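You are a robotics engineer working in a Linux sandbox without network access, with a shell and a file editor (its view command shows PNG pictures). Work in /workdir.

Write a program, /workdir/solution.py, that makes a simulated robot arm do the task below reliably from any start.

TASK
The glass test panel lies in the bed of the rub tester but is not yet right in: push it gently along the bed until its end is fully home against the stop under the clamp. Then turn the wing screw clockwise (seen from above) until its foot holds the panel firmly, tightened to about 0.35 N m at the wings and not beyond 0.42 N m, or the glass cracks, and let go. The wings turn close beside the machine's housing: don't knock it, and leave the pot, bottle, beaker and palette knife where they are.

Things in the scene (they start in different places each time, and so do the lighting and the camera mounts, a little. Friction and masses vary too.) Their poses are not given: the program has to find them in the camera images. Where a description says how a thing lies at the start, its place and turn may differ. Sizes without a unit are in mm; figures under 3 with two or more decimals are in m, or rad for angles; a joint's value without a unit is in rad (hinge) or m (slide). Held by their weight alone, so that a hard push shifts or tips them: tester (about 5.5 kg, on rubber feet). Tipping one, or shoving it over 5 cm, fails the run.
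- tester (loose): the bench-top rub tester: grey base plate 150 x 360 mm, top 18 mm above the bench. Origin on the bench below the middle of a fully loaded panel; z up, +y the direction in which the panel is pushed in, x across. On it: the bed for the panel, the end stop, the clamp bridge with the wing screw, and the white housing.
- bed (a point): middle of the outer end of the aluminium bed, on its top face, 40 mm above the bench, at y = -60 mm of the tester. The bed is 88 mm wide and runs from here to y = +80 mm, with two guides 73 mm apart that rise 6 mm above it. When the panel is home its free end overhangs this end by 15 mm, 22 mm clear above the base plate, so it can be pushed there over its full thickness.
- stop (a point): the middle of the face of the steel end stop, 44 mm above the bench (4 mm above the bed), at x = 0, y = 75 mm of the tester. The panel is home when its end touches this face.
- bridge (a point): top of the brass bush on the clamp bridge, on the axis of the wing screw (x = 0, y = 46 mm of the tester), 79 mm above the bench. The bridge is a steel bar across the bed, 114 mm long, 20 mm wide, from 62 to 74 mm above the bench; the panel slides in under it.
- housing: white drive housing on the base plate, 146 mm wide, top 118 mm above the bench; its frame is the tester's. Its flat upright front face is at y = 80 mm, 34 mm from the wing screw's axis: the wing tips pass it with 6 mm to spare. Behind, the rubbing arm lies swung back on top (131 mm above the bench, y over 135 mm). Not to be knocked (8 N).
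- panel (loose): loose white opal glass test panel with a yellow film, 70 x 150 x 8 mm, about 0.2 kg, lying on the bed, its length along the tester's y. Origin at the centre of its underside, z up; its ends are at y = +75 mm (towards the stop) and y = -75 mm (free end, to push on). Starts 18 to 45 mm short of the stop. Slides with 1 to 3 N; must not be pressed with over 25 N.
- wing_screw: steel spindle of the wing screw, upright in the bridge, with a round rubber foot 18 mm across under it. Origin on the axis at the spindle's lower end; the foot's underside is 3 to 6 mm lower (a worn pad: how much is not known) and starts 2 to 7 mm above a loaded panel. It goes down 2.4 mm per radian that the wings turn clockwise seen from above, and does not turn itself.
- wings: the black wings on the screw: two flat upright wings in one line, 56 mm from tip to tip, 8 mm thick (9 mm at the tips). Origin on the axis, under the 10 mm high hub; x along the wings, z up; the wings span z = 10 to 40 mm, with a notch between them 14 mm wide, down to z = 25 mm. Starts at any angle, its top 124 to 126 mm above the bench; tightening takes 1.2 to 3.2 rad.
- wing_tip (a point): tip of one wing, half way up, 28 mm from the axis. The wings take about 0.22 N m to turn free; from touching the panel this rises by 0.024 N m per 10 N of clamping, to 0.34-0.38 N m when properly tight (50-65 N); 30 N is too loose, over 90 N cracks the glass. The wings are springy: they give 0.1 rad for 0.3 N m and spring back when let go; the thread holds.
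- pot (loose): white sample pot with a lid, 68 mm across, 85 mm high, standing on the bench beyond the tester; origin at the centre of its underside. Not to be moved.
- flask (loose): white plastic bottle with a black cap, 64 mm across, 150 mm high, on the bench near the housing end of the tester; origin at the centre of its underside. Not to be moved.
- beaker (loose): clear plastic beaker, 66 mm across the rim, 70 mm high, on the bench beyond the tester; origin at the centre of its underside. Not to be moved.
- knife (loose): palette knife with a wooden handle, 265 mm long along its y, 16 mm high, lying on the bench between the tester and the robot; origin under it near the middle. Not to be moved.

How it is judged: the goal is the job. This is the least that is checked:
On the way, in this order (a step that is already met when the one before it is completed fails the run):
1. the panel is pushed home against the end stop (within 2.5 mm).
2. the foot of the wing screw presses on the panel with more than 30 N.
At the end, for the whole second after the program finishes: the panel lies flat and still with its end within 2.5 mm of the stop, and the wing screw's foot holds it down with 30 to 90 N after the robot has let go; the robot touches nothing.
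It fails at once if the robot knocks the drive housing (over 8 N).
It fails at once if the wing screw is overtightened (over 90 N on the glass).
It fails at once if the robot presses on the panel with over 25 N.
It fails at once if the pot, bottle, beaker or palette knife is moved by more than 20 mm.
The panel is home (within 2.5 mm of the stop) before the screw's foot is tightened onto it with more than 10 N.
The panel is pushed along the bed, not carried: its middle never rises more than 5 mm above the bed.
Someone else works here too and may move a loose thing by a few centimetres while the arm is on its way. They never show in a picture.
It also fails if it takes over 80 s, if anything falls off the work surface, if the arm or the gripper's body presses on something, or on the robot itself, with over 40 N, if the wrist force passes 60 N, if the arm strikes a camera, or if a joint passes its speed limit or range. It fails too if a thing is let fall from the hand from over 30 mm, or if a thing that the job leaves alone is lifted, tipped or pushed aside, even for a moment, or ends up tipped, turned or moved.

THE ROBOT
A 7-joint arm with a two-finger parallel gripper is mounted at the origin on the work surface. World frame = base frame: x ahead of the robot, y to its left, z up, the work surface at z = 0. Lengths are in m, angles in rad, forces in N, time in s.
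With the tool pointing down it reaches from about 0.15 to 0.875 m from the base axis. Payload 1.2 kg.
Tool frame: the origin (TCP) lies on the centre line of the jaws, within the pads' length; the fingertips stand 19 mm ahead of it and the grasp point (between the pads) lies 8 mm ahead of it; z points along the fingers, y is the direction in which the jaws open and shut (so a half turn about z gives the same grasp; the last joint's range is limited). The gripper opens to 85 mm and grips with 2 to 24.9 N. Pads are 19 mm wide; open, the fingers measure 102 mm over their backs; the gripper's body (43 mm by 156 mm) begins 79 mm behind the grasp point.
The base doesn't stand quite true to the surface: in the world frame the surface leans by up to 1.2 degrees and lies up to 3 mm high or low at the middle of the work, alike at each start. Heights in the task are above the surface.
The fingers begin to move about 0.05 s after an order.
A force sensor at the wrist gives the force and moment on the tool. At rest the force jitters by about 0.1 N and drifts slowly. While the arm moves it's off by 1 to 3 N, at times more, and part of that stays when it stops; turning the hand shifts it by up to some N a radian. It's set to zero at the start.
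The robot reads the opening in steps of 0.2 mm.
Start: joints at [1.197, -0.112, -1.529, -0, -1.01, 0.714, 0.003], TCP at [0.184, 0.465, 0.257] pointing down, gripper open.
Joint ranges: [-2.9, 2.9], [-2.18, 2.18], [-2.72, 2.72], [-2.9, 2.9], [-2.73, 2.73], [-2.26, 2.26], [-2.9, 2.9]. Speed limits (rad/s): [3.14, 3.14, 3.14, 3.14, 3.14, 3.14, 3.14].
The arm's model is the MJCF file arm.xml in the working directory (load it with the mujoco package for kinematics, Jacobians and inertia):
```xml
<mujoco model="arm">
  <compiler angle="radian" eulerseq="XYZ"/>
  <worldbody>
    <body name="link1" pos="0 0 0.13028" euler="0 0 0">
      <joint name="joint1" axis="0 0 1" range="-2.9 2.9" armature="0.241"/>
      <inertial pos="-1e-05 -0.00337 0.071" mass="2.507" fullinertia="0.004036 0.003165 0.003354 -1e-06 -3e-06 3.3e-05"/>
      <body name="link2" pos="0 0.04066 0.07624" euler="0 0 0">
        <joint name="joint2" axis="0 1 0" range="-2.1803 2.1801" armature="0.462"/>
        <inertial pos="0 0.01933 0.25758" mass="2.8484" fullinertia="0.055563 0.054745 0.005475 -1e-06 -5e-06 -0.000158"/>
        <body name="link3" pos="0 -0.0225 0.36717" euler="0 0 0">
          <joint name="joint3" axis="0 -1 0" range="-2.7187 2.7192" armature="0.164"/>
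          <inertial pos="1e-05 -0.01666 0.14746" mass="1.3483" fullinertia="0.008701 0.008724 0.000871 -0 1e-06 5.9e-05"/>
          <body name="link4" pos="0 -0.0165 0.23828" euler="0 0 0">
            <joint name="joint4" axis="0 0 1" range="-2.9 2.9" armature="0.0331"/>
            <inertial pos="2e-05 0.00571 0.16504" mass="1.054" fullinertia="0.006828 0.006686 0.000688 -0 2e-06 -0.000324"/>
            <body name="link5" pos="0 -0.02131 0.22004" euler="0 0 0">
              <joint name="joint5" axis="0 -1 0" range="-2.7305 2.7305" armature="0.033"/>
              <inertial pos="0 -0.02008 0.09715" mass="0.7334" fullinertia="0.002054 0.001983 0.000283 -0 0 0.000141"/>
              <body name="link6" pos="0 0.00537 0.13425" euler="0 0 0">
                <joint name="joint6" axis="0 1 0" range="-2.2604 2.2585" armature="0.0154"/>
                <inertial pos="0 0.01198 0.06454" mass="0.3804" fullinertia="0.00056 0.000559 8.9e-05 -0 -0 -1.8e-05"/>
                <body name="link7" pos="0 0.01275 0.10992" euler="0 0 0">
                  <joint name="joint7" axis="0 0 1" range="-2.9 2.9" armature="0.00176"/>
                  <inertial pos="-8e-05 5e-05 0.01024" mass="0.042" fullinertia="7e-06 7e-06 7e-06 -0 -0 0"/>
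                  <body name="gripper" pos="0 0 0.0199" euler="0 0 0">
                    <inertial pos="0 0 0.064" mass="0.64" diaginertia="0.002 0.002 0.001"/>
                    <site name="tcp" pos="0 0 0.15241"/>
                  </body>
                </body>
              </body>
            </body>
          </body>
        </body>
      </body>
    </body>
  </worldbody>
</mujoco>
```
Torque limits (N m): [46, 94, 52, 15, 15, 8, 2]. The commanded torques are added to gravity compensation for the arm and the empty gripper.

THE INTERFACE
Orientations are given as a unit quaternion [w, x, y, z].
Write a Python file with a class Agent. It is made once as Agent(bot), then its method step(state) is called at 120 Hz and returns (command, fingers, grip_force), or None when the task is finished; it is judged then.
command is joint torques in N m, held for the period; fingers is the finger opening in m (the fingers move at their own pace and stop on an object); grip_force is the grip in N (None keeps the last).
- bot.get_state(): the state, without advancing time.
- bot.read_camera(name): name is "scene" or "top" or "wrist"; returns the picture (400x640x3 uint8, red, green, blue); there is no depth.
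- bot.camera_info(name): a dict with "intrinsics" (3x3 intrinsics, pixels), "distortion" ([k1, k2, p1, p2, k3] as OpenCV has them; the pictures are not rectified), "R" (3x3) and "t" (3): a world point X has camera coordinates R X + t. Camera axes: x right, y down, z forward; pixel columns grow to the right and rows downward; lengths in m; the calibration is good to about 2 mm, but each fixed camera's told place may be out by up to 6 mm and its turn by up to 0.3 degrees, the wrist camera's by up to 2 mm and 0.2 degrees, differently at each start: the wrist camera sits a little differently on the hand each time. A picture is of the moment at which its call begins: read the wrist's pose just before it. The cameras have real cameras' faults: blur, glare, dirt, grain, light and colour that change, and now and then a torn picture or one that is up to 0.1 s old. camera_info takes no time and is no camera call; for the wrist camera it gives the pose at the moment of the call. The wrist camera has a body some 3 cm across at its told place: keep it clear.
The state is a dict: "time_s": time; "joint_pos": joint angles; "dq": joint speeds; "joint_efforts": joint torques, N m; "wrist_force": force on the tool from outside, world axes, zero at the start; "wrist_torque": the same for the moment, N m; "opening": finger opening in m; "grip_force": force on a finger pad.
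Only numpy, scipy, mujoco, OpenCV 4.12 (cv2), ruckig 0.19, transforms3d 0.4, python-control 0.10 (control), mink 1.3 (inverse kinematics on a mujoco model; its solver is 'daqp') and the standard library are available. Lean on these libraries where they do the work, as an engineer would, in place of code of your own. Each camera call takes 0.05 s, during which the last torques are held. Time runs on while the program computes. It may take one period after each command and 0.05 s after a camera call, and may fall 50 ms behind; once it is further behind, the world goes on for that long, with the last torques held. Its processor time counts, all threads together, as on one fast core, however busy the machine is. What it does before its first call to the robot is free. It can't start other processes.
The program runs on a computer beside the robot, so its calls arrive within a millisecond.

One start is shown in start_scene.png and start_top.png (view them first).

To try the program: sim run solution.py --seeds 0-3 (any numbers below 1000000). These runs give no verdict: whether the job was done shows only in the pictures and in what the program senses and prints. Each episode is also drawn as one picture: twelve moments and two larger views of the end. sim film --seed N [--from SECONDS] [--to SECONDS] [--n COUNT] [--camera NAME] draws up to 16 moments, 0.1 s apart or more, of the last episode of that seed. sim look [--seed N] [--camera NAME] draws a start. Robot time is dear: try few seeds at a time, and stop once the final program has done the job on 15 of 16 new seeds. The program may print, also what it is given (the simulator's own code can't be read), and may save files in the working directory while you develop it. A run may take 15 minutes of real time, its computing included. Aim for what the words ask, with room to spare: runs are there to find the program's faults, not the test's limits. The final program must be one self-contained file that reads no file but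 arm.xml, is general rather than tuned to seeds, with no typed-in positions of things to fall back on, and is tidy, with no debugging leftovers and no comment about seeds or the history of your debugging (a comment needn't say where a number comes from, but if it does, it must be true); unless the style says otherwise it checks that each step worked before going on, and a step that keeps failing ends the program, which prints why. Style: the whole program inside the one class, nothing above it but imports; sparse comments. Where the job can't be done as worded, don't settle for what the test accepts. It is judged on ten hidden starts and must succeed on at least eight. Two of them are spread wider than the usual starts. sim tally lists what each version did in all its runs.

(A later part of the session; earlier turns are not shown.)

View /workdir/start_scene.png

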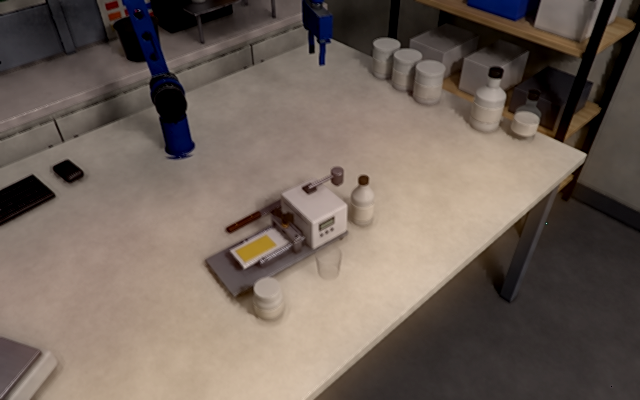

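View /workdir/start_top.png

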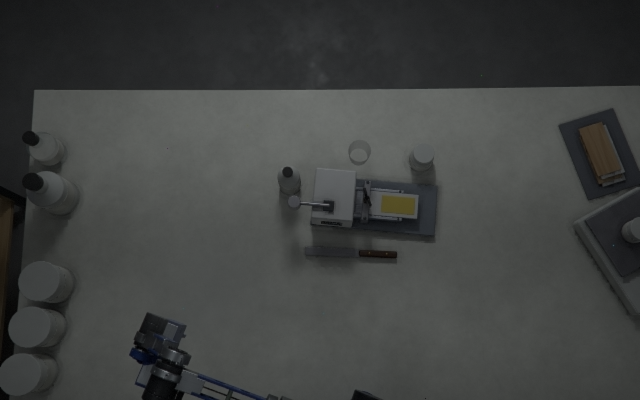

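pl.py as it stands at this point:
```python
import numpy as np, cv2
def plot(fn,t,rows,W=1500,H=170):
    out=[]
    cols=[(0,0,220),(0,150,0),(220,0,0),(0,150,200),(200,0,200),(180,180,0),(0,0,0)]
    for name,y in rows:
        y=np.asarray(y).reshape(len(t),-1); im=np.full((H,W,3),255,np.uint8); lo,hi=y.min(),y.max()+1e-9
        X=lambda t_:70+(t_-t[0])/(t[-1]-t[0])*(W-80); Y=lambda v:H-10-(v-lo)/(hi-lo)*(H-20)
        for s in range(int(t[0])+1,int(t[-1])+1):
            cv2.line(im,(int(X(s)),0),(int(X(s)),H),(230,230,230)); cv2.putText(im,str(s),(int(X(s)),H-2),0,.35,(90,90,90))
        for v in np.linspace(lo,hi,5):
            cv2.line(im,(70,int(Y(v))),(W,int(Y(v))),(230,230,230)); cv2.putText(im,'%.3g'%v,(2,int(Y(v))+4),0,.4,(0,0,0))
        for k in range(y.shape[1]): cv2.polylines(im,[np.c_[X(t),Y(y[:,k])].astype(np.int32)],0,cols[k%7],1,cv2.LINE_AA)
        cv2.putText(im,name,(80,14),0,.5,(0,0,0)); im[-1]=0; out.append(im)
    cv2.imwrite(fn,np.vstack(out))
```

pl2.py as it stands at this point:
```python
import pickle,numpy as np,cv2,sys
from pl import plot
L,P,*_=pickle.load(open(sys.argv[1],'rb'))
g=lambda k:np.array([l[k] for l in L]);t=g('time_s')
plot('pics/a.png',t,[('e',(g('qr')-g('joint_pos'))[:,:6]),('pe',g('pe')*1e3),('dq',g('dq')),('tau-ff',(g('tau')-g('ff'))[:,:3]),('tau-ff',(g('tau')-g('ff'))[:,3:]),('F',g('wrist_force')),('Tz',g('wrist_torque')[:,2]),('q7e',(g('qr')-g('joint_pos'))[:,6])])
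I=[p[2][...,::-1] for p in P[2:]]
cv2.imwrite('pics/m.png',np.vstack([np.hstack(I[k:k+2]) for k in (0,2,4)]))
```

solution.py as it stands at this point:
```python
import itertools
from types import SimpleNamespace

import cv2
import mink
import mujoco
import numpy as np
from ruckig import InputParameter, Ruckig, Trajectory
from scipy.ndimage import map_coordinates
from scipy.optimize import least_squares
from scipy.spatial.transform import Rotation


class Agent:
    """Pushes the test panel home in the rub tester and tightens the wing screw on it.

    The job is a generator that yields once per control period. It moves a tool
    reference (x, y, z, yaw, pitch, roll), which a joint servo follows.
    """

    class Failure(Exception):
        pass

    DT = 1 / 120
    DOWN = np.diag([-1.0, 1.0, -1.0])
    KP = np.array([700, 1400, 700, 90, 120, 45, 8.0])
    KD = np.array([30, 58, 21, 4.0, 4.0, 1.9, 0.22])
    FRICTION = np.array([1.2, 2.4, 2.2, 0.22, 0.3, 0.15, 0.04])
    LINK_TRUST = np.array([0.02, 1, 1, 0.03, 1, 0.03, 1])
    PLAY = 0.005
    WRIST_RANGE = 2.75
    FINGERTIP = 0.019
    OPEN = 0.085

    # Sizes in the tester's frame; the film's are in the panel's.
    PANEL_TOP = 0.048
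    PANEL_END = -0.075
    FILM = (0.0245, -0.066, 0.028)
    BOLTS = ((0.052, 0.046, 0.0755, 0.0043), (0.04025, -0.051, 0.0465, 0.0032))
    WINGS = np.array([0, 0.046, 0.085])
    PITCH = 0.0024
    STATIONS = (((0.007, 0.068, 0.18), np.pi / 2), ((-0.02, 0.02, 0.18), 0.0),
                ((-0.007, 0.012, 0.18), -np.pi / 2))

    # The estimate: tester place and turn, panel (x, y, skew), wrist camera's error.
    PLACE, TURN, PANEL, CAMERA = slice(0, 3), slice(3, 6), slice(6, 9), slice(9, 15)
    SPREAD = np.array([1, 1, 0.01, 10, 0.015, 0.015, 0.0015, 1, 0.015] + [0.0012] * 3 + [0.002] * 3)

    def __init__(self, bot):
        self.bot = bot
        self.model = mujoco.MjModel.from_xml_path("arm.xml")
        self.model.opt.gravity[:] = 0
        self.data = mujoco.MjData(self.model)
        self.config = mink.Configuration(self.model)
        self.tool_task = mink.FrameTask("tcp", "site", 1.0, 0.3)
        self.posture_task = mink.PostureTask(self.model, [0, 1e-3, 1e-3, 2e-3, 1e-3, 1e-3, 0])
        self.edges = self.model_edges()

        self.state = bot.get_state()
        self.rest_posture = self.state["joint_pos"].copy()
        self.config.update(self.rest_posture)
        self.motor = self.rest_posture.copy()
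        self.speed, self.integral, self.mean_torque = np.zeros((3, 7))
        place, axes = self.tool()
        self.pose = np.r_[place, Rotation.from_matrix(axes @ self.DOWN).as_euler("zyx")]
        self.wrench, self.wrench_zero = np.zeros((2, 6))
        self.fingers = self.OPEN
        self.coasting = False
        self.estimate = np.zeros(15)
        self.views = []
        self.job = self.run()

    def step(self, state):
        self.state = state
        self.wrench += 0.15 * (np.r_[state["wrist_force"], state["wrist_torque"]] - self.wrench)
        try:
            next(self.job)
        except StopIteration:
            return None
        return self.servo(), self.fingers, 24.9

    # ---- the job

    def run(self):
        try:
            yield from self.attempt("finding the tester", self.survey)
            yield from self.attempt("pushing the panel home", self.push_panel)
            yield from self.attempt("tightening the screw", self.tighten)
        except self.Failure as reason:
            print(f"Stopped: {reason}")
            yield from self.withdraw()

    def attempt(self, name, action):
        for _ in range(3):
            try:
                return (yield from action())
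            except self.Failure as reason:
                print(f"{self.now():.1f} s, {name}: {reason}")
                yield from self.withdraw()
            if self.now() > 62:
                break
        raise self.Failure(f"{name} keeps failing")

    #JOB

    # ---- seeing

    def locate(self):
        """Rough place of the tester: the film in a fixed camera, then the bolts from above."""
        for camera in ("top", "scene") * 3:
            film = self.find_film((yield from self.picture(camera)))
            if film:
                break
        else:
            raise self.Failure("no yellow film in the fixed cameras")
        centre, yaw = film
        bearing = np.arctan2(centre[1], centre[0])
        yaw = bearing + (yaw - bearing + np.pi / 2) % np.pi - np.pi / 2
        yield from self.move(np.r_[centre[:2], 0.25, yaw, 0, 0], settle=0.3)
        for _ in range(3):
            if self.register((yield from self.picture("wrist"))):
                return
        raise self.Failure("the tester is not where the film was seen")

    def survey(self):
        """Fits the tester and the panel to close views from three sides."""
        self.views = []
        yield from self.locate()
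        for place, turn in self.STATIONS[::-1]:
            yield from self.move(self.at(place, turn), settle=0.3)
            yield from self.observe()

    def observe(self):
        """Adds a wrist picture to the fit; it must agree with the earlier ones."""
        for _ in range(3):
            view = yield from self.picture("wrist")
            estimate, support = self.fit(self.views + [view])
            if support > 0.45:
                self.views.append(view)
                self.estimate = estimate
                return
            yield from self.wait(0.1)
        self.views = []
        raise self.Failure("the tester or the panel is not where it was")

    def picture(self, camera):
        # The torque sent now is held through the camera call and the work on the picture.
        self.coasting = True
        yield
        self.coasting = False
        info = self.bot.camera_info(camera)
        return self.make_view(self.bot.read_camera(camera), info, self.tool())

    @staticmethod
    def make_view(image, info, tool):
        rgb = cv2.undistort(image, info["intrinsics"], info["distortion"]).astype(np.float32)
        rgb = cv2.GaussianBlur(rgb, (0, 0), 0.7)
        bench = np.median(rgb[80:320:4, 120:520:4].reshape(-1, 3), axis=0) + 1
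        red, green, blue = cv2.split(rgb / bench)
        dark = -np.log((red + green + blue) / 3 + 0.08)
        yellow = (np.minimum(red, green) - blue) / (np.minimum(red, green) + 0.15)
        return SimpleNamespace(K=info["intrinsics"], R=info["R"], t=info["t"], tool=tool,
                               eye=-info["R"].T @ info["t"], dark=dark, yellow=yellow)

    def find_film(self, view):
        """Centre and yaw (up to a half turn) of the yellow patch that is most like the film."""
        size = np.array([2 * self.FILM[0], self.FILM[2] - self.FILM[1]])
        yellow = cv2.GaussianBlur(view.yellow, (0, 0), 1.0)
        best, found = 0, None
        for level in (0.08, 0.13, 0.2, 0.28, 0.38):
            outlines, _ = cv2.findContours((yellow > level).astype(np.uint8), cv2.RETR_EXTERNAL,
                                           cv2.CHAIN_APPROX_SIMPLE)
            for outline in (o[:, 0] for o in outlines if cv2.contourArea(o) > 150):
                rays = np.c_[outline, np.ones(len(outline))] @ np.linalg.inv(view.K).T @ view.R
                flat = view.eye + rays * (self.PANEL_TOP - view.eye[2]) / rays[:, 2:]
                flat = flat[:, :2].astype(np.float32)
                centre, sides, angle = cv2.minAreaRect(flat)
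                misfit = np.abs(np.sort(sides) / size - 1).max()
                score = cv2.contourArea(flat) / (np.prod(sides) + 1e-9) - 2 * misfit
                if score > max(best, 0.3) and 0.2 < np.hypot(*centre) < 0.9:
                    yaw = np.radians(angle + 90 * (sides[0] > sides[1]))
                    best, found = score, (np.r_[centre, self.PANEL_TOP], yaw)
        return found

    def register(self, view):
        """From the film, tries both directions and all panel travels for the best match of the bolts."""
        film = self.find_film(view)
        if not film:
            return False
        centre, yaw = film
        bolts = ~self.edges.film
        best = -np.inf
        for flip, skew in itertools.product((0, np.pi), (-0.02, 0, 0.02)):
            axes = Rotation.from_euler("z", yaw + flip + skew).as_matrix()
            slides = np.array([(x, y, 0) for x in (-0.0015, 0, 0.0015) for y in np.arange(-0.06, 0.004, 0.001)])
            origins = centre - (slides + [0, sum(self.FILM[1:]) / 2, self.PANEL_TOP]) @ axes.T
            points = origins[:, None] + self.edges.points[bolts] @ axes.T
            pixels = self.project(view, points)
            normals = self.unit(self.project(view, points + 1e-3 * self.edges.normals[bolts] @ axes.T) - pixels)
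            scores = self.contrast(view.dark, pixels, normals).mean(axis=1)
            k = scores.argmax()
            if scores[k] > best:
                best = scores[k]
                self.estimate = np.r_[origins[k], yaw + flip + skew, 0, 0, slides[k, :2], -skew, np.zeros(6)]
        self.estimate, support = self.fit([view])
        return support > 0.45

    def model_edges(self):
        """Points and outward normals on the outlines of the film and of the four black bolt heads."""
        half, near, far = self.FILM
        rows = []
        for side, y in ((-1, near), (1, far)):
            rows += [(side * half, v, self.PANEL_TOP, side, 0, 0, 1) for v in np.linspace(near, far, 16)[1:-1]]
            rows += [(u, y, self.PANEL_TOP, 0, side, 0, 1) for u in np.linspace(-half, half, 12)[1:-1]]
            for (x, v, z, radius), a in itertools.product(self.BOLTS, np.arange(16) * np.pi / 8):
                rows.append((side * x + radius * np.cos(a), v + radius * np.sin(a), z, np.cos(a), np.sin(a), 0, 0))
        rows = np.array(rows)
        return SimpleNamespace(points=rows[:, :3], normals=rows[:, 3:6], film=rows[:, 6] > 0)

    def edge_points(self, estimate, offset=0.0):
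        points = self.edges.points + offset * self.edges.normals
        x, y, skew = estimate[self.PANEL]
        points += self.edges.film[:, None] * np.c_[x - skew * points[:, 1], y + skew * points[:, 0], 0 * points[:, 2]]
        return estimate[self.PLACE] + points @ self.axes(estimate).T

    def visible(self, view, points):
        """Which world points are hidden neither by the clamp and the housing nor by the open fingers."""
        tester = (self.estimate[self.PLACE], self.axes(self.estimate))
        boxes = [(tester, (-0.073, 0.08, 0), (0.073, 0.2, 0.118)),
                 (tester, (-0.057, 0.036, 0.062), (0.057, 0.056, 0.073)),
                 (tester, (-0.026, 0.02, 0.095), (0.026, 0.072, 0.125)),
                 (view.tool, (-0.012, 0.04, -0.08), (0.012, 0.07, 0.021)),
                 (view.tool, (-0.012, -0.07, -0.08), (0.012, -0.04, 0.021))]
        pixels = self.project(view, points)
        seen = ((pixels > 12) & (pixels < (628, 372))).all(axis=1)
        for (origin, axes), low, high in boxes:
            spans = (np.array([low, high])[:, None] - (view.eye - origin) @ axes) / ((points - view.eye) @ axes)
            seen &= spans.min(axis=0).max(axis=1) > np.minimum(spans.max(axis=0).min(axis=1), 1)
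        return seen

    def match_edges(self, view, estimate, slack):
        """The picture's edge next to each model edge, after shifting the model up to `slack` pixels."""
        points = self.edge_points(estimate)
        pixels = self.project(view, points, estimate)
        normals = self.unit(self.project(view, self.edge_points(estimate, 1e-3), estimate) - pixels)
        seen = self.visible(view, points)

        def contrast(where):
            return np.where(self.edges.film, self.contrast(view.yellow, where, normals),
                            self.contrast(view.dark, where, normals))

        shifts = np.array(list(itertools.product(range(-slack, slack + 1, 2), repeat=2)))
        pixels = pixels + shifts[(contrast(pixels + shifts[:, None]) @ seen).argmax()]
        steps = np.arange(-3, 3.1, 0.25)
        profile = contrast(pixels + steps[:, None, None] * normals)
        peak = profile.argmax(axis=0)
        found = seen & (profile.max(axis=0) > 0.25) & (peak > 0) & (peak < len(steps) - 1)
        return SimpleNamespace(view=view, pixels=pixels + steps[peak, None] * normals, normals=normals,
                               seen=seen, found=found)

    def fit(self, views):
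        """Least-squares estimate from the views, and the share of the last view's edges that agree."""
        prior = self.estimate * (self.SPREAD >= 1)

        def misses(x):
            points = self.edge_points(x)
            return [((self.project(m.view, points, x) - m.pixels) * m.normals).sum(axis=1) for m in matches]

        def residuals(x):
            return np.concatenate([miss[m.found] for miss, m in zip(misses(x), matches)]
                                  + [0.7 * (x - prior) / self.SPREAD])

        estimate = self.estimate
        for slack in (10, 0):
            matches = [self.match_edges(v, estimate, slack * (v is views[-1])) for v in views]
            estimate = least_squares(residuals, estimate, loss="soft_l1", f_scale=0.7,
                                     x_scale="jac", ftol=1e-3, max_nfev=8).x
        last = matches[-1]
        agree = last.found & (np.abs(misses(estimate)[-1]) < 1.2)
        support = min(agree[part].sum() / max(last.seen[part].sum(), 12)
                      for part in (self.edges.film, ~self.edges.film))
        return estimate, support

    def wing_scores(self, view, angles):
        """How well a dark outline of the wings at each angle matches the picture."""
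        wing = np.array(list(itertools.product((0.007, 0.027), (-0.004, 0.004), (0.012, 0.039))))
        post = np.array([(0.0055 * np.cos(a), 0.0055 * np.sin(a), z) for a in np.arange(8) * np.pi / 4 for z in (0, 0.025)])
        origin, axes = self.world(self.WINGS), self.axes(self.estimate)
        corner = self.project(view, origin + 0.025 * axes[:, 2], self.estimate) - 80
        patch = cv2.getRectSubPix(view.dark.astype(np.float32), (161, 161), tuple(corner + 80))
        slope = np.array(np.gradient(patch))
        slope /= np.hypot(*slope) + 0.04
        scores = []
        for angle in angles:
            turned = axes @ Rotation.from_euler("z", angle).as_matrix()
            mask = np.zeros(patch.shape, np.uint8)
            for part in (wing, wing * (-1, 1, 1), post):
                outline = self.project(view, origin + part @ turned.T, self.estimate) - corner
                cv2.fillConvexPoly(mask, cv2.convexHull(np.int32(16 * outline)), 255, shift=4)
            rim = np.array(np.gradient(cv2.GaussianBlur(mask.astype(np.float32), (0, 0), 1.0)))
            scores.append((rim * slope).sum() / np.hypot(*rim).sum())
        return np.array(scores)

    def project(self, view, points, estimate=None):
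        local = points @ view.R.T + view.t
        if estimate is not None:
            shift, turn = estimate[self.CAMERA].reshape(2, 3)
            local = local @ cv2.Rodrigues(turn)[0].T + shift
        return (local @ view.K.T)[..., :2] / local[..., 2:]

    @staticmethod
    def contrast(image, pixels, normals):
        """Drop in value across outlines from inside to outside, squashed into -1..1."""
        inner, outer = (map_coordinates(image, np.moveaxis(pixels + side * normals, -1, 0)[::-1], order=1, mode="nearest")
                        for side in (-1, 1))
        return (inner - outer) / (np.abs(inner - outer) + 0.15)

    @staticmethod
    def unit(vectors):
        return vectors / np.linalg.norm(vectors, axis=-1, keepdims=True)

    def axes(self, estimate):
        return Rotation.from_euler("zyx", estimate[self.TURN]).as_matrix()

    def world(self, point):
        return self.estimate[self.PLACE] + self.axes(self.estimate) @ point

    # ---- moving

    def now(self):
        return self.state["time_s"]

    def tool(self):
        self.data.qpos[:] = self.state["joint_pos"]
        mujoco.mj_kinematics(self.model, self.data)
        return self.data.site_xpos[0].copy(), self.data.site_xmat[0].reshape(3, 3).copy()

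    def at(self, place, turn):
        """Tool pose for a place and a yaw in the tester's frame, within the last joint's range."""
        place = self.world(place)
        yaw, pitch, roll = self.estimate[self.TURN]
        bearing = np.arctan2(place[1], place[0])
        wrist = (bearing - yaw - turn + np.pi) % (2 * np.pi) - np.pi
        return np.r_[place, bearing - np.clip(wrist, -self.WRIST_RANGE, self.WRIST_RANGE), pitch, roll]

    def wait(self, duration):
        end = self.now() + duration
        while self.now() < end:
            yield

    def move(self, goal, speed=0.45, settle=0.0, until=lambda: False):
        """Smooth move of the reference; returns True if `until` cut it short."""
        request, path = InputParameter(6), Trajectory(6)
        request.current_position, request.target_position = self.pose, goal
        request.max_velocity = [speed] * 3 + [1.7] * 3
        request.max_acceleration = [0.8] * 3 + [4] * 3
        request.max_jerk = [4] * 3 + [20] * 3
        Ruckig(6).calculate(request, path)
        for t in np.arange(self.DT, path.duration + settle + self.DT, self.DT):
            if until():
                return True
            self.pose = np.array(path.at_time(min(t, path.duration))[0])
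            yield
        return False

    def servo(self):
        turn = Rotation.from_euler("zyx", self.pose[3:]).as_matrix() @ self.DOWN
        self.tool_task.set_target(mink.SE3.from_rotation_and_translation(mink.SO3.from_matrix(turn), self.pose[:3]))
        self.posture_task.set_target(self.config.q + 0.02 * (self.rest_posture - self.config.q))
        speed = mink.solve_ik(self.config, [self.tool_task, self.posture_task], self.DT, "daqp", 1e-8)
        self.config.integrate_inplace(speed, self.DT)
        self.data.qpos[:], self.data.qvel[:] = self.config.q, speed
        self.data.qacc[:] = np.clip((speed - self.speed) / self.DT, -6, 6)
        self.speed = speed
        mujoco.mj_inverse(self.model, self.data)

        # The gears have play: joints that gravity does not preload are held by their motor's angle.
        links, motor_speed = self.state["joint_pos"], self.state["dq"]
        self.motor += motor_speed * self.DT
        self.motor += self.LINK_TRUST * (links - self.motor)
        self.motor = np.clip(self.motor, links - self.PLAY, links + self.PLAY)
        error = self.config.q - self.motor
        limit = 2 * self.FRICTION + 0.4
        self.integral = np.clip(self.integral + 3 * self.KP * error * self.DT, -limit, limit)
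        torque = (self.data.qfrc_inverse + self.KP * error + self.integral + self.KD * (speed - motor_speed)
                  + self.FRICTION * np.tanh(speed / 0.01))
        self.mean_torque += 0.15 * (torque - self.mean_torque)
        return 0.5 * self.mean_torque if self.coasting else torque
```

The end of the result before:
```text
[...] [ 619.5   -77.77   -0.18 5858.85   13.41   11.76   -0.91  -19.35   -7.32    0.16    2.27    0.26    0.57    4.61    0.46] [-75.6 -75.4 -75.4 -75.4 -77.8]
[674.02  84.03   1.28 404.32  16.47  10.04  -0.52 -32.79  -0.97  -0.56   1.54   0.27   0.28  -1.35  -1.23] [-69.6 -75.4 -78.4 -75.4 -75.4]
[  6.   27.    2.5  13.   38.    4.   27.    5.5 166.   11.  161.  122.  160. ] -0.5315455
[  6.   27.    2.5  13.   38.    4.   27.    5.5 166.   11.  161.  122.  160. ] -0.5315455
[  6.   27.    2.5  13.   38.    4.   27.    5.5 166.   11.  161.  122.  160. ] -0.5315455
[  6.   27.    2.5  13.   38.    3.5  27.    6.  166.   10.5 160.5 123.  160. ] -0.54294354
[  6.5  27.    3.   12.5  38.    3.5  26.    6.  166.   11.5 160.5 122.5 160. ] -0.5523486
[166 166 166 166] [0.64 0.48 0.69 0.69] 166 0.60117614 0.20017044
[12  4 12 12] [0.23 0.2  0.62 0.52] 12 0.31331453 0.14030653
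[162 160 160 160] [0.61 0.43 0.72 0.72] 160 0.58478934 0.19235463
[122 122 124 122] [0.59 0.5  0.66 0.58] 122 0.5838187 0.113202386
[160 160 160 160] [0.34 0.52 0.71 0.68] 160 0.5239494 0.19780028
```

```bash
cd /workdir; python - <<'E'
s=open('solution.py').read()
job='''    def withdraw(self):
        """Lets go and rises straight up, clear of everything."""
        self.fingers = max(self.fingers, self.AJAR)
        yield from self.wait(0.4)
        goal = self.pose.copy()
        goal[2] = max(goal[2], 0.18)
        yield from self.move(goal, 0.15)
        self.fingers = self.OPEN
        yield from self.wait(0.5)

    def descend(self, goal):
        yield from self.zero_wrench()
        if (yield from self.move(goal, 0.05, settle=0.3, until=lambda: np.linalg.norm(self.load()[:3]) > 5.5)):
            raise self.Failure("the fingers touched something on the way down")

    def push_panel(self):
        if not self.views:
            yield from self.survey()
        turn, height, pad = -np.pi / 2, 0.034 + self.FINGERTIP, 0.0095
        home = self.PANEL_END - pad
        start = home + self.panel_travel() - 0.012
        yield from self.move(self.at((0, start, 0.16), turn), settle=0.3)
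        yield from self.observe()
        self.views = []
        self.fingers = self.AJAR
        yield from self.move(self.at((0, start, 0.09), turn))
        yield from self.descend(self.at((0, start, height), turn))
        yield from self.zero_wrench()

        along = self.axes(self.estimate)[:, 1]
        for y, speed in ((home - 0.005, 0.02), (home + 0.012, 0.006)):
            stopped = yield from self.move(self.at((0, y, height), turn), speed,
                                           until=lambda: -self.load()[:3] @ along > 8)
            if stopped:
                break
        yield from self.wait(0.2)
        reached = (self.tool()[0] - self.world((0, 0, height))) @ along
        yield from self.move(self.at((0, reached - 0.012, height), turn), 0.04)
        if not stopped:
            raise self.Failure("the stop was not felt")
        yield from self.withdraw()

        self.estimate[self.PANEL] = 0, min(reached - home, 0), 0
        yield from self.scan(self.STATIONS[::-1])
        self.check_home()

    def check_home(self):
        if self.panel_travel() < -0.0015:
            raise self.Failure(f"the panel is {-1000 * self.panel_travel():.1f} mm short of the stop")

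    def tighten(self):
        if not self.views:
            yield from self.survey()
        if self.panel_travel() < -0.0015:
            yield from self.push_panel()
        yaw = self.estimate[self.TURN][0]
        angle = yield from self.find_wings()
        yield from self.move(self.over_wings(angle, 0.17), settle=0.3)
        yield from self.observe()
        self.views = []
        while True:
            yield from self.grip_wings(angle)
            torque = yield from self.turn_wings()
            angle = self.pose[3] - yaw
            yield from self.withdraw()
            if torque:
                print(f"Tightened to {torque:.3f} N m after {self.turned:.2f} rad.")
                return
            yield from self.move(self.over_wings(angle, 0.17))

    def over_wings(self, angle, height):
        """The pose across the wings that leaves the last joint most room to turn clockwise."""
        poses = (self.at((*self.WINGS[:2], height), angle + flip, clip=False) for flip in (0, np.pi))
        return max((pose for pose in poses if self.wrist(pose) > -self.WRIST_RANGE), key=lambda pose: pose[3])

    def grip_wings(self, angle):
        # The pads reach down past the notch, to just above the hub.
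        height = self.wings_origin()[2] + 0.013 + self.FINGERTIP
        self.fingers = self.AJAR
        yield from self.wait(0.6)
        goal = self.at((*self.WINGS[:2], height), angle)
        goal[3] = self.pose[3]
        yield from self.descend(goal)
        yield from self.zero_wrench()
        for opening in np.r_[np.linspace(self.AJAR, 0, 90), np.zeros(40)]:
            self.fingers = opening
            self.comply()
            yield
        if not 0.005 < self.state["opening"] < 0.015:
            raise self.Failure(f"the jaws closed to {1000 * self.state['opening']:.1f} mm, not on the wings")

    def turn_wings(self):
        """Turns clockwise and unwinds the wings' spring. Returns the torque if tight, None at the wrist's limit."""
        rate, start, tight, trouble = 0.0, self.pose[3], None, None
        while self.state["joint_pos"][6] < self.WRIST_RANGE:
            torque, swept = self.screw_torque(), start - self.pose[3]
            if swept > 0.35 and torque < 0.28:
                self.free_torques.append(torque)
            free = np.percentile(self.free_torques, 40) if len(self.free_torques) > 30 else 0.22
            if torque > np.clip(free + 0.13, 0.34, 0.365):
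                tight = torque
                break
            if np.linalg.norm(self.load()[:3]) > 20:
                trouble = "the wings push the hand aside"
            elif self.turned + swept > 4.5 or swept > 0.8 and torque < 0.08:
                trouble = "the screw does not take up the torque"
            if trouble:
                break
            rate += np.clip((0.5 if torque < free + 0.06 else 0.15) - rate, -3 * self.DT, 1.5 * self.DT)
            self.pose[3] -= rate * self.DT
            self.pose[2] -= self.PITCH * rate * self.DT * (torque > 0.15)
            self.comply()
            yield
        end = self.pose[3]
        while self.screw_torque() > 0.04 and self.pose[3] < end + 0.3:
            self.pose[3] += 0.3 * self.DT
            self.comply()
            yield
        self.turned += max(start - self.pose[3], 0)
        if trouble:
            raise self.Failure(trouble)
        return tight

    def comply(self):
        """Lets the hand give way to steady forces, so that it stays on the screw's axis."""
        force = self.load()[:3]
        self.pose[:3] += np.clip(0.0008 * (force - np.clip(force, -1.5, 1.5)), -0.005, 0.005) * self.DT

    def screw_torque(self):
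        return -self.load()[3:] @ self.tool()[1][:, 2]

    def load(self):
        return self.wrench - self.wrench_zero

    def zero_wrench(self):
        readings = []
        for _ in self.wait(0.25):
            readings.append(self.wrench.copy())
            yield
        self.wrench_zero = np.mean(readings, axis=0)
'''
s=s.replace("    #JOB\n",job)
s=s.replace("FILM = (0.0245, -0.066, 0.028)","FILM = (0.0247, -0.0655, 0.029)")
s=s.replace("BOLTS = ((0.052, 0.046, 0.0755, 0.0043), (0.04025, -0.051, 0.0465, 0.0032))","BOLTS = ((0.052, 0.046, 0.0752, 0.0046), (0.0396, -0.05, 0.0466, 0.0031))")
s=s.replace("    OPEN = 0.085\n","    OPEN, AJAR = 0.085, 0.026\n")
s=s.replace("""STATIONS = (((0.007, 0.068, 0.18), np.pi / 2), ((-0.02, 0.02, 0.18), 0.0),
                ((-0.007, 0.012, 0.18), -np.pi / 2))""","""STATIONS = (((0, 0.07, 0.18), np.pi / 2), ((0, 0.035, 0.18), np.pi / 2),
                ((-0.02, 0.015, 0.18), 0.0), ((0, 0.015, 0.18), -np.pi / 2))""")
s=s.replace("""        for place, turn in self.STATIONS[::-1]:
""","""        yield from self.scan(self.STATIONS)

    def scan(self, stations):
        for place, turn in stations:
""")
s=s.replace("        self.views = []\n        self.job","        self.views = []\n        self.turned = 0.0\n        self.free_torques = []\n        self.job")
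a=s.index("    def wing_scores"); b=s.index("        corner = self.project")
s=s[:a]+'''    def find_wings(self):
        """Angle of the wings in the tester's frame, up to a half turn."""
        angles = np.radians(np.arange(0, 180, 2))
        scores = []
        for view in self.views[:len(self.STATIONS)]:
            yield from self.coast()
            scores.append(self.wing_scores(view, angles))
        scores = np.mean(scores, axis=0)
        best = angles[scores.argmax()]
        rival = scores[np.abs(np.sin(angles - best)) > 0.35].max()
        if scores.max() < rival + 0.06:
            self.views = []
            raise self.Failure("the angle of the wings is not clear")
        return best

    def wing_scores(self, view, angles):
        """How well a dark outline of the wings at each angle matches the picture."""
        def pillar(x, radius, *heights):
            return np.array([(x + radius * np.cos(a), radius * np.sin(a), z)
                             for a in np.arange(8) * np.pi / 4 for z in heights])

        wing = np.r_[pillar(0.0095, 0.003, 0.0125, 0.038), pillar(0.0235, 0.0035, 0.0125, 0.038)]
        post = pillar(0, 0.006, 0, 0.026)
        origin, axes = self.world(self.wings_origin()), self.axes(self.estimate)
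'''+s[b:]
s=s.replace('''        # The torque sent now is held through the camera call and the work on the picture.
        self.coasting = True
        yield
        self.coasting = False
''','''        yield from self.coast()
''')
s=s.replace('''    def wait(self''','''    def coast(self):
        """Sends a torque that is safe to hold through a camera call or a long computation."""
        self.coasting = True
        yield
        self.coasting = False

    def wait(self''')
s=s.replace('''    # ---- moving
''','''    def panel_travel(self):
        return self.estimate[self.PANEL][1]

    def wings_origin(self):
        return self.WINGS - (0, 0, self.PITCH * self.turned)

    # ---- moving
''')
# simpler choice of grasp
a=s.index("        poses = (self.at("); b=s.index("    def grip_wings")
s=s[:a]+'''        place = self.world(self.WINGS)
        straight = np.arctan2(place[1], place[0]) - self.estimate[self.TURN][0]
        wrist = (straight - angle + self.WRIST_RANGE) % np.pi - self.WRIST_RANGE
        return self.at((*self.WINGS[:2], height), straight - wrist)

'''+s[b:]
s=s.replace("        yaw = self.estimate[self.TURN][0]\n        angle = yield","        angle = yield").replace("self.pose[3] - yaw\n","self.pose[3] - self.estimate[self.TURN][0]\n")
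s=s.replace("def grip_wings(self, angle)","def grip_wings(self)").replace("self.grip_wings(angle)","self.grip_wings()").replace("""        goal = self.at((*self.WINGS[:2], height), angle)
        goal[3] = self.pose[3]
        yield from self.descend(goal)""","""        yield from self.descend(np.r_[self.world((*self.WINGS[:2], height)), self.pose[3:]])""")
open('solution.py','w').write(s)
E
cat > wrap.txt <<'E'

import pickle
Base=Agent
class Agent(Base):
    def __init__(s,bot):
        s.log=[];s.raw=[];s.ev=[];np.set_printoptions(precision=1,suppress=True,linewidth=200)
        super().__init__(bot)
    def make_view(s,im,info,tool):
        s.raw.append((s.now(),im,info,tool));return Base.make_view(im,info,tool)
    def fit(s,v):
        e,u=super().fit(v);s.ev.append((s.now(),e.copy(),u));return e,u
    def find_wings(s):
        a=yield from super().find_wings();s.ang=a;return a
    def wing_scores(s,v,A):
        S=super().wing_scores(v,A);s.__dict__.setdefault('ws',[]).append(S);return S
    def check_home(s):
        print('travel after push %.2f'%(s.panel_travel()*1e3));super().check_home()
    def step(s,st):
        r=super().step(st);p,R=s.tool();A=s.axes(s.estimate)
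        s.log.append(dict(st,p=(p-s.estimate[:3])@A,pr=(s.pose[:3]-s.estimate[:3])@A,F=s.load()[:3]@A,T=s.screw_torque(),yaw=s.pose[3]))
        if r is None:
            W=np.array(getattr(s,'ws',[np.zeros(90)]))[-4:];m=W.mean(0);k=m.argmax()
            print('start %.0f %.0f yaw %.0f travel %.0f | min support %.2f | wings'%(*s.ev[0][1][:2]*1e3,(np.degrees(s.ev[0][1][3])+180)%360-180,s.ev[0][1][7]*1e3,min(e[2] for e in s.ev)),W.argmax(1)*2,'%.2f vs %.2f'%(m.max(),m[abs((np.arange(90)-k+45)%90-45)>10].max()),'free %.3f'%np.percentile(s.free_torques or [0],40))
            n='d/r_%d_%d.pk'%(s.ev[0][1][0]*1e3,s.ev[0][1][1]*1e3);print(n);pickle.dump((s.log,s.raw,s.ev),open(n,'wb'))
        return r
E
cat > pl3.py <<'E'
import pickle,numpy as np,sys,glob,os
from pl import plot
f=sys.argv[1] if len(sys.argv)>1 and sys.argv[1]!='-' else max(glob.glob('d/r_*'),key=os.path.getmtime)
L,raw,ev=pickle.load(open(f,'rb'))
if len(sys.argv)>2: L=[l for l in L if float(sys.argv[2])<l['time_s']<float(sys.argv[3])]
g=lambda k:np.array([l[k] for l in L]);t=g('time_s')
plot('pics/a.png',t,[('p',g('p')*1e3),('p-pr',np.clip((g('p')-g('pr'))*1e3,-5,5)),('off axis',np.clip((g('p')[:,:2]-[0,.046])*1e3,-4,4)),('F',g('F')),('T',g('T')),('q7',g('joint_pos')[:,6]),('op',np.minimum(g('opening')*1e3,16)),('grip',g('grip_force'))])
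np.set_printoptions(precision=1,suppress=True,linewidth=200)
for t,e,u in ev: print('%.1f %.2f'%(t,u),e*1e3)
E
cat solution.py wrap.txt > dev.py; sim run dev.py --seeds 4; python pl3.py - 9 80
```

View /workdir/pics/a.png

```text
seed 4: ran (40.72 s, 0.18 s of it while the program computed)
  peaks (forces smoothed over 0.04 s; joint_speed as a share of its limit): {'wrist_N': 7.82, 'joint_speed': 0.56}
  printed:
    travel after push -0.11
    Tightened to 0.354 N m after 2.06 rad.
    start 538 -3 yaw -22 travel -35 | min support 0.81 | wings [166 166 166 166] 0.63 vs 0.19 free 0.224
    d/r_538_-2.pk
seed 4 drawn, picture: /workdir/pics/film_10_4.png
1 run
2.3 0.92 [ 538.2   -2.8    0.8 5906.2    2.7    4.7    0.   -34.7    1.7    0.     0.    -0.    -0.1   -0.1   -0. ]
4.2 0.90 [ 539.1   -2.6    1.2 5909.6   11.5   13.    -0.1  -32.9   -5.7   -0.     0.    -0.     0.1   -0.2   -0.1]
5.2 0.89 [ 538.6   -2.7    1.2 5907.5   14.2   12.8    0.1  -34.7   -8.8   -0.    -0.1    0.1    0.3    0.1   -1.4]
7.1 0.91 [ 538.2   -2.2    1.3 5907.    15.3   11.9    0.2  -34.6   -6.8    0.3    0.5    0.3    1.1    0.6   -1. ]
9.0 0.88 [ 538.2   -2.2    1.4 5907.    13.8   11.7    0.2  -34.5   -7.3    0.3    0.4    0.2    0.7    0.7   -1.3]
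10.4 0.81 [ 538.2   -2.1    1.2 5906.3   13.6   13.2    0.2  -34.6   -7.2    0.3    0.2    0.1   -0.1    0.8   -2.2]
21.5 0.93 [ 538.1   -2.3    1.1 5906.8    8.5    2.9    0.7    0.    12.2    0.     0.    -0.    -0.     0.1    0. ]
23.4 0.90 [ 538.2   -2.4    1.1 5908.3   12.7    7.5    0.7   -0.1   12.6    0.4    0.2    0.    -0.4    0.2   -0. ]
25.3 0.92 [ 538.3   -2.3    0.9 5907.5   12.3   10.7    0.7   -0.1   12.4    0.4    0.5   -0.     0.4    0.4   -0.9]
26.3 0.92 [ 538.2   -2.3    0.9 5907.1   13.5   11.1    0.7   -0.1   12.8    0.5    0.4   -0.     0.5    0.2   -1.2]
28.2 0.92 [ 538.1   -2.3    0.9 5907.1   15.4    9.9    0.7   -0.1   13.5    0.5    0.7    0.     1.3    0.    -1.4]
```

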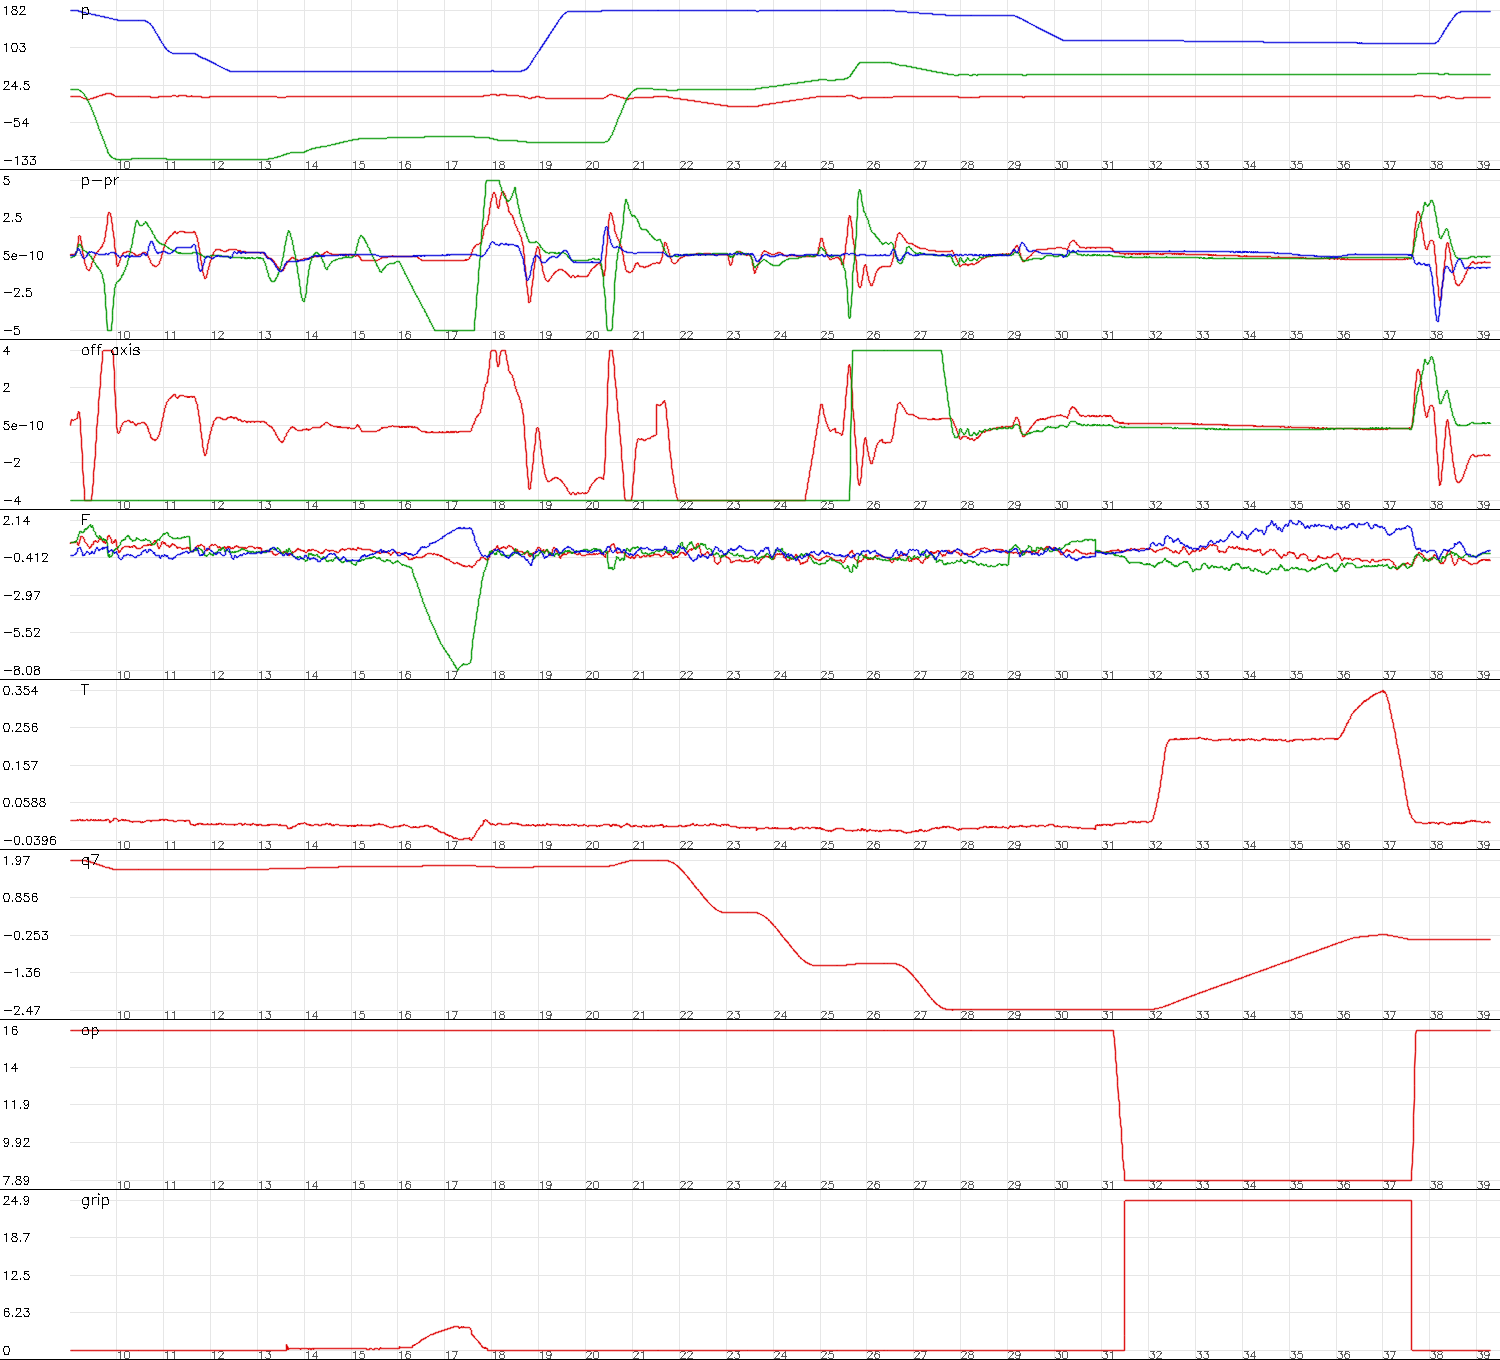

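View /workdir/pics/film_10_4.png

```bash
cd /workdir; sed -i 's/(home + 0.012, 0.006)/(home + 0.025, 0.008)/; s/0.085, 0.026/0.085, 0.024/' solution.py; cat solution.py wrap.txt > dev.py; sim run dev.py --seeds 1,9,11,20,21,22 | grep -v drawn
```

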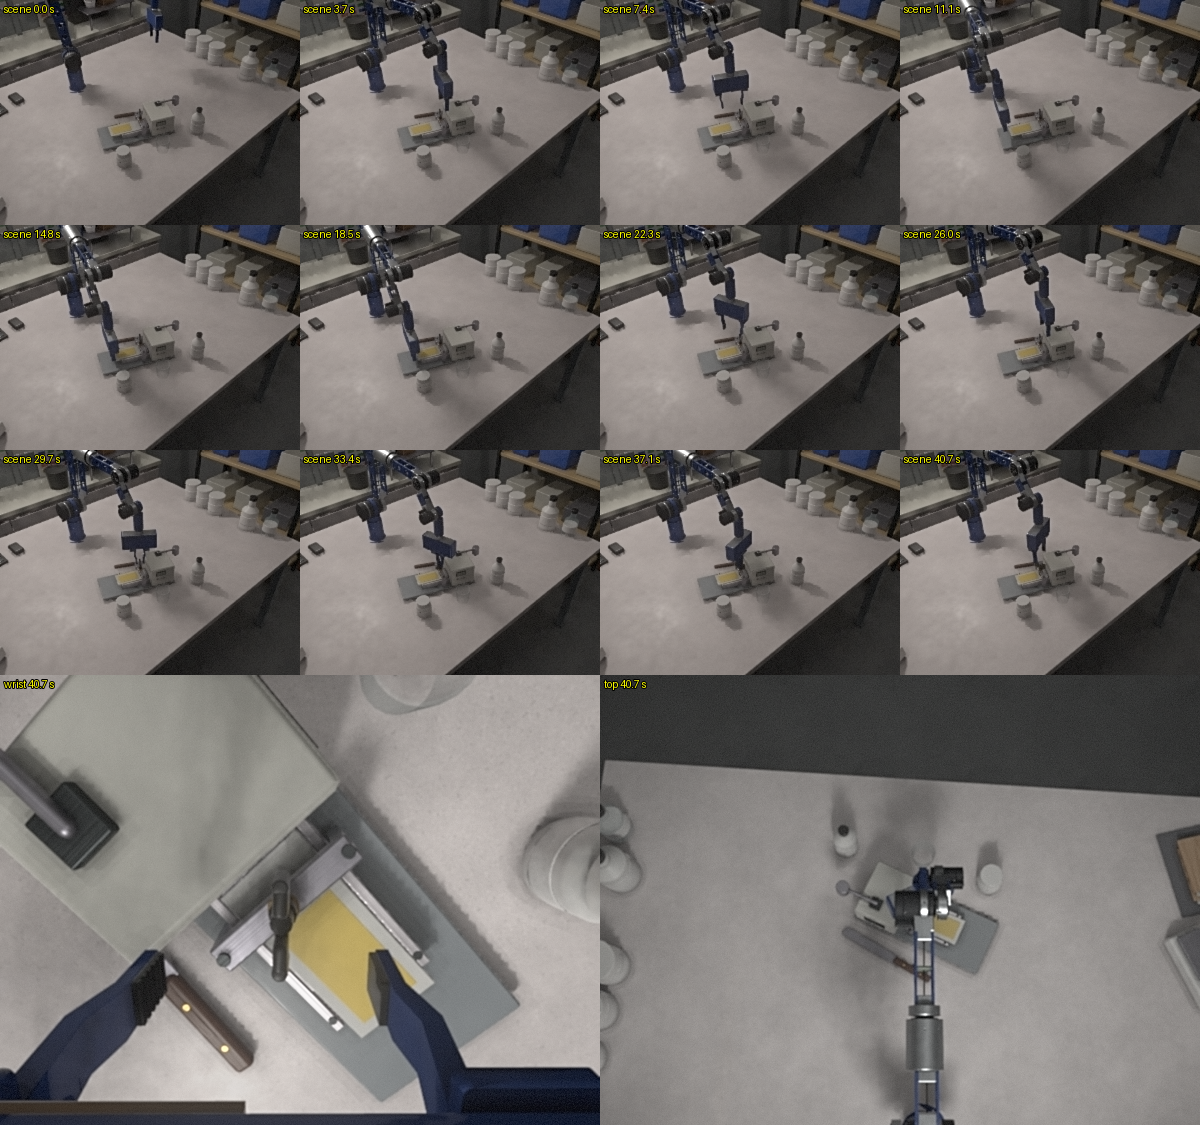

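```text
seed 1: ran (41.47 s, 0.21 s of it while the program computed)
  peaks (forces smoothed over 0.04 s; joint_speed as a share of its limit): {'wrist_N': 7.97, 'joint_speed': 0.59}
  printed:
    travel after push 0.48
    Tightened to 0.361 N m after 2.12 rad.
    start 672 84 yaw 23 travel -33 | min support 0.54 | wings [162 162 162 160] 0.49 vs 0.21 free 0.230
    d/r_671_84.pk
seed 9: ran (40.35 s, 0.23 s of it while the program computed)
  peaks (forces smoothed over 0.04 s; joint_speed as a share of its limit): {'wrist_N': 8.46, 'joint_speed': 0.56}
  printed:
    travel after push 0.32
    Tightened to 0.353 N m after 2.32 rad.
    start 499 -85 yaw 14 travel -20 | min support 0.87 | wings [ 4  2 12 12] 0.34 vs 0.12 free 0.223
    d/r_499_-85.pk
seed 11: ran (39.7 s, 0.17 s of it while the program computed)
  peaks (forces smoothed over 0.04 s; joint_speed as a share of its limit): {'wrist_N': 7.95, 'joint_speed': 0.55}
  printed:
    travel after push -0.20
    Tightened to 0.356 N m after 2.26 rad.
    start 617 -79 yaw -24 travel -20 | min support 0.69 | wings [124 122 122 122] 0.62 vs 0.09 free 0.225
    d/r_616_-79.pk
seed 20: ran (42.39 s, 0.21 s of it while the program computed)
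  peaks (forces smoothed over 0.04 s; joint_speed as a share of its limit): {'wrist_N': 7.81, 'joint_speed': 0.58}
  printed:
    travel after push -0.03
    Tightened to 0.354 N m after 2.10 rad.
    start 438 -103 yaw 1 travel -43 | min support 0.62 | wings [154 154 154 154] 0.67 vs 0.21 free 0.224
    d/r_437_-102.pk
seed 21: ran (39.33 s, 0.21 s of it while the program computed)
  peaks (forces smoothed over 0.04 s; joint_speed as a share of its limit): {'wrist_N': 8.06, 'joint_speed': 0.55}
  printed:
    travel after push 0.36
    Tightened to 0.363 N m after 2.16 rad.
    start 514 79 yaw -21 travel -18 | min support 0.69 | wings [38 40 38 38] 0.49 vs 0.17 free 0.233
    d/r_514_78.pk
seed 22: ran (39.18 s, 0.19 s of it while the program computed)
  peaks (forces smoothed over 0.04 s; joint_speed as a share of its limit): {'wrist_N': 7.85, 'joint_speed': 0.55}
  printed:
    travel after push 0.37
    Tightened to 0.365 N m after 1.87 rad.
    start 561 -49 yaw 8 travel -18 | min support 0.75 | wings [44 44 44 44] 0.49 vs 0.13 free 0.235
    d/r_561_-49.pk
6 run
```

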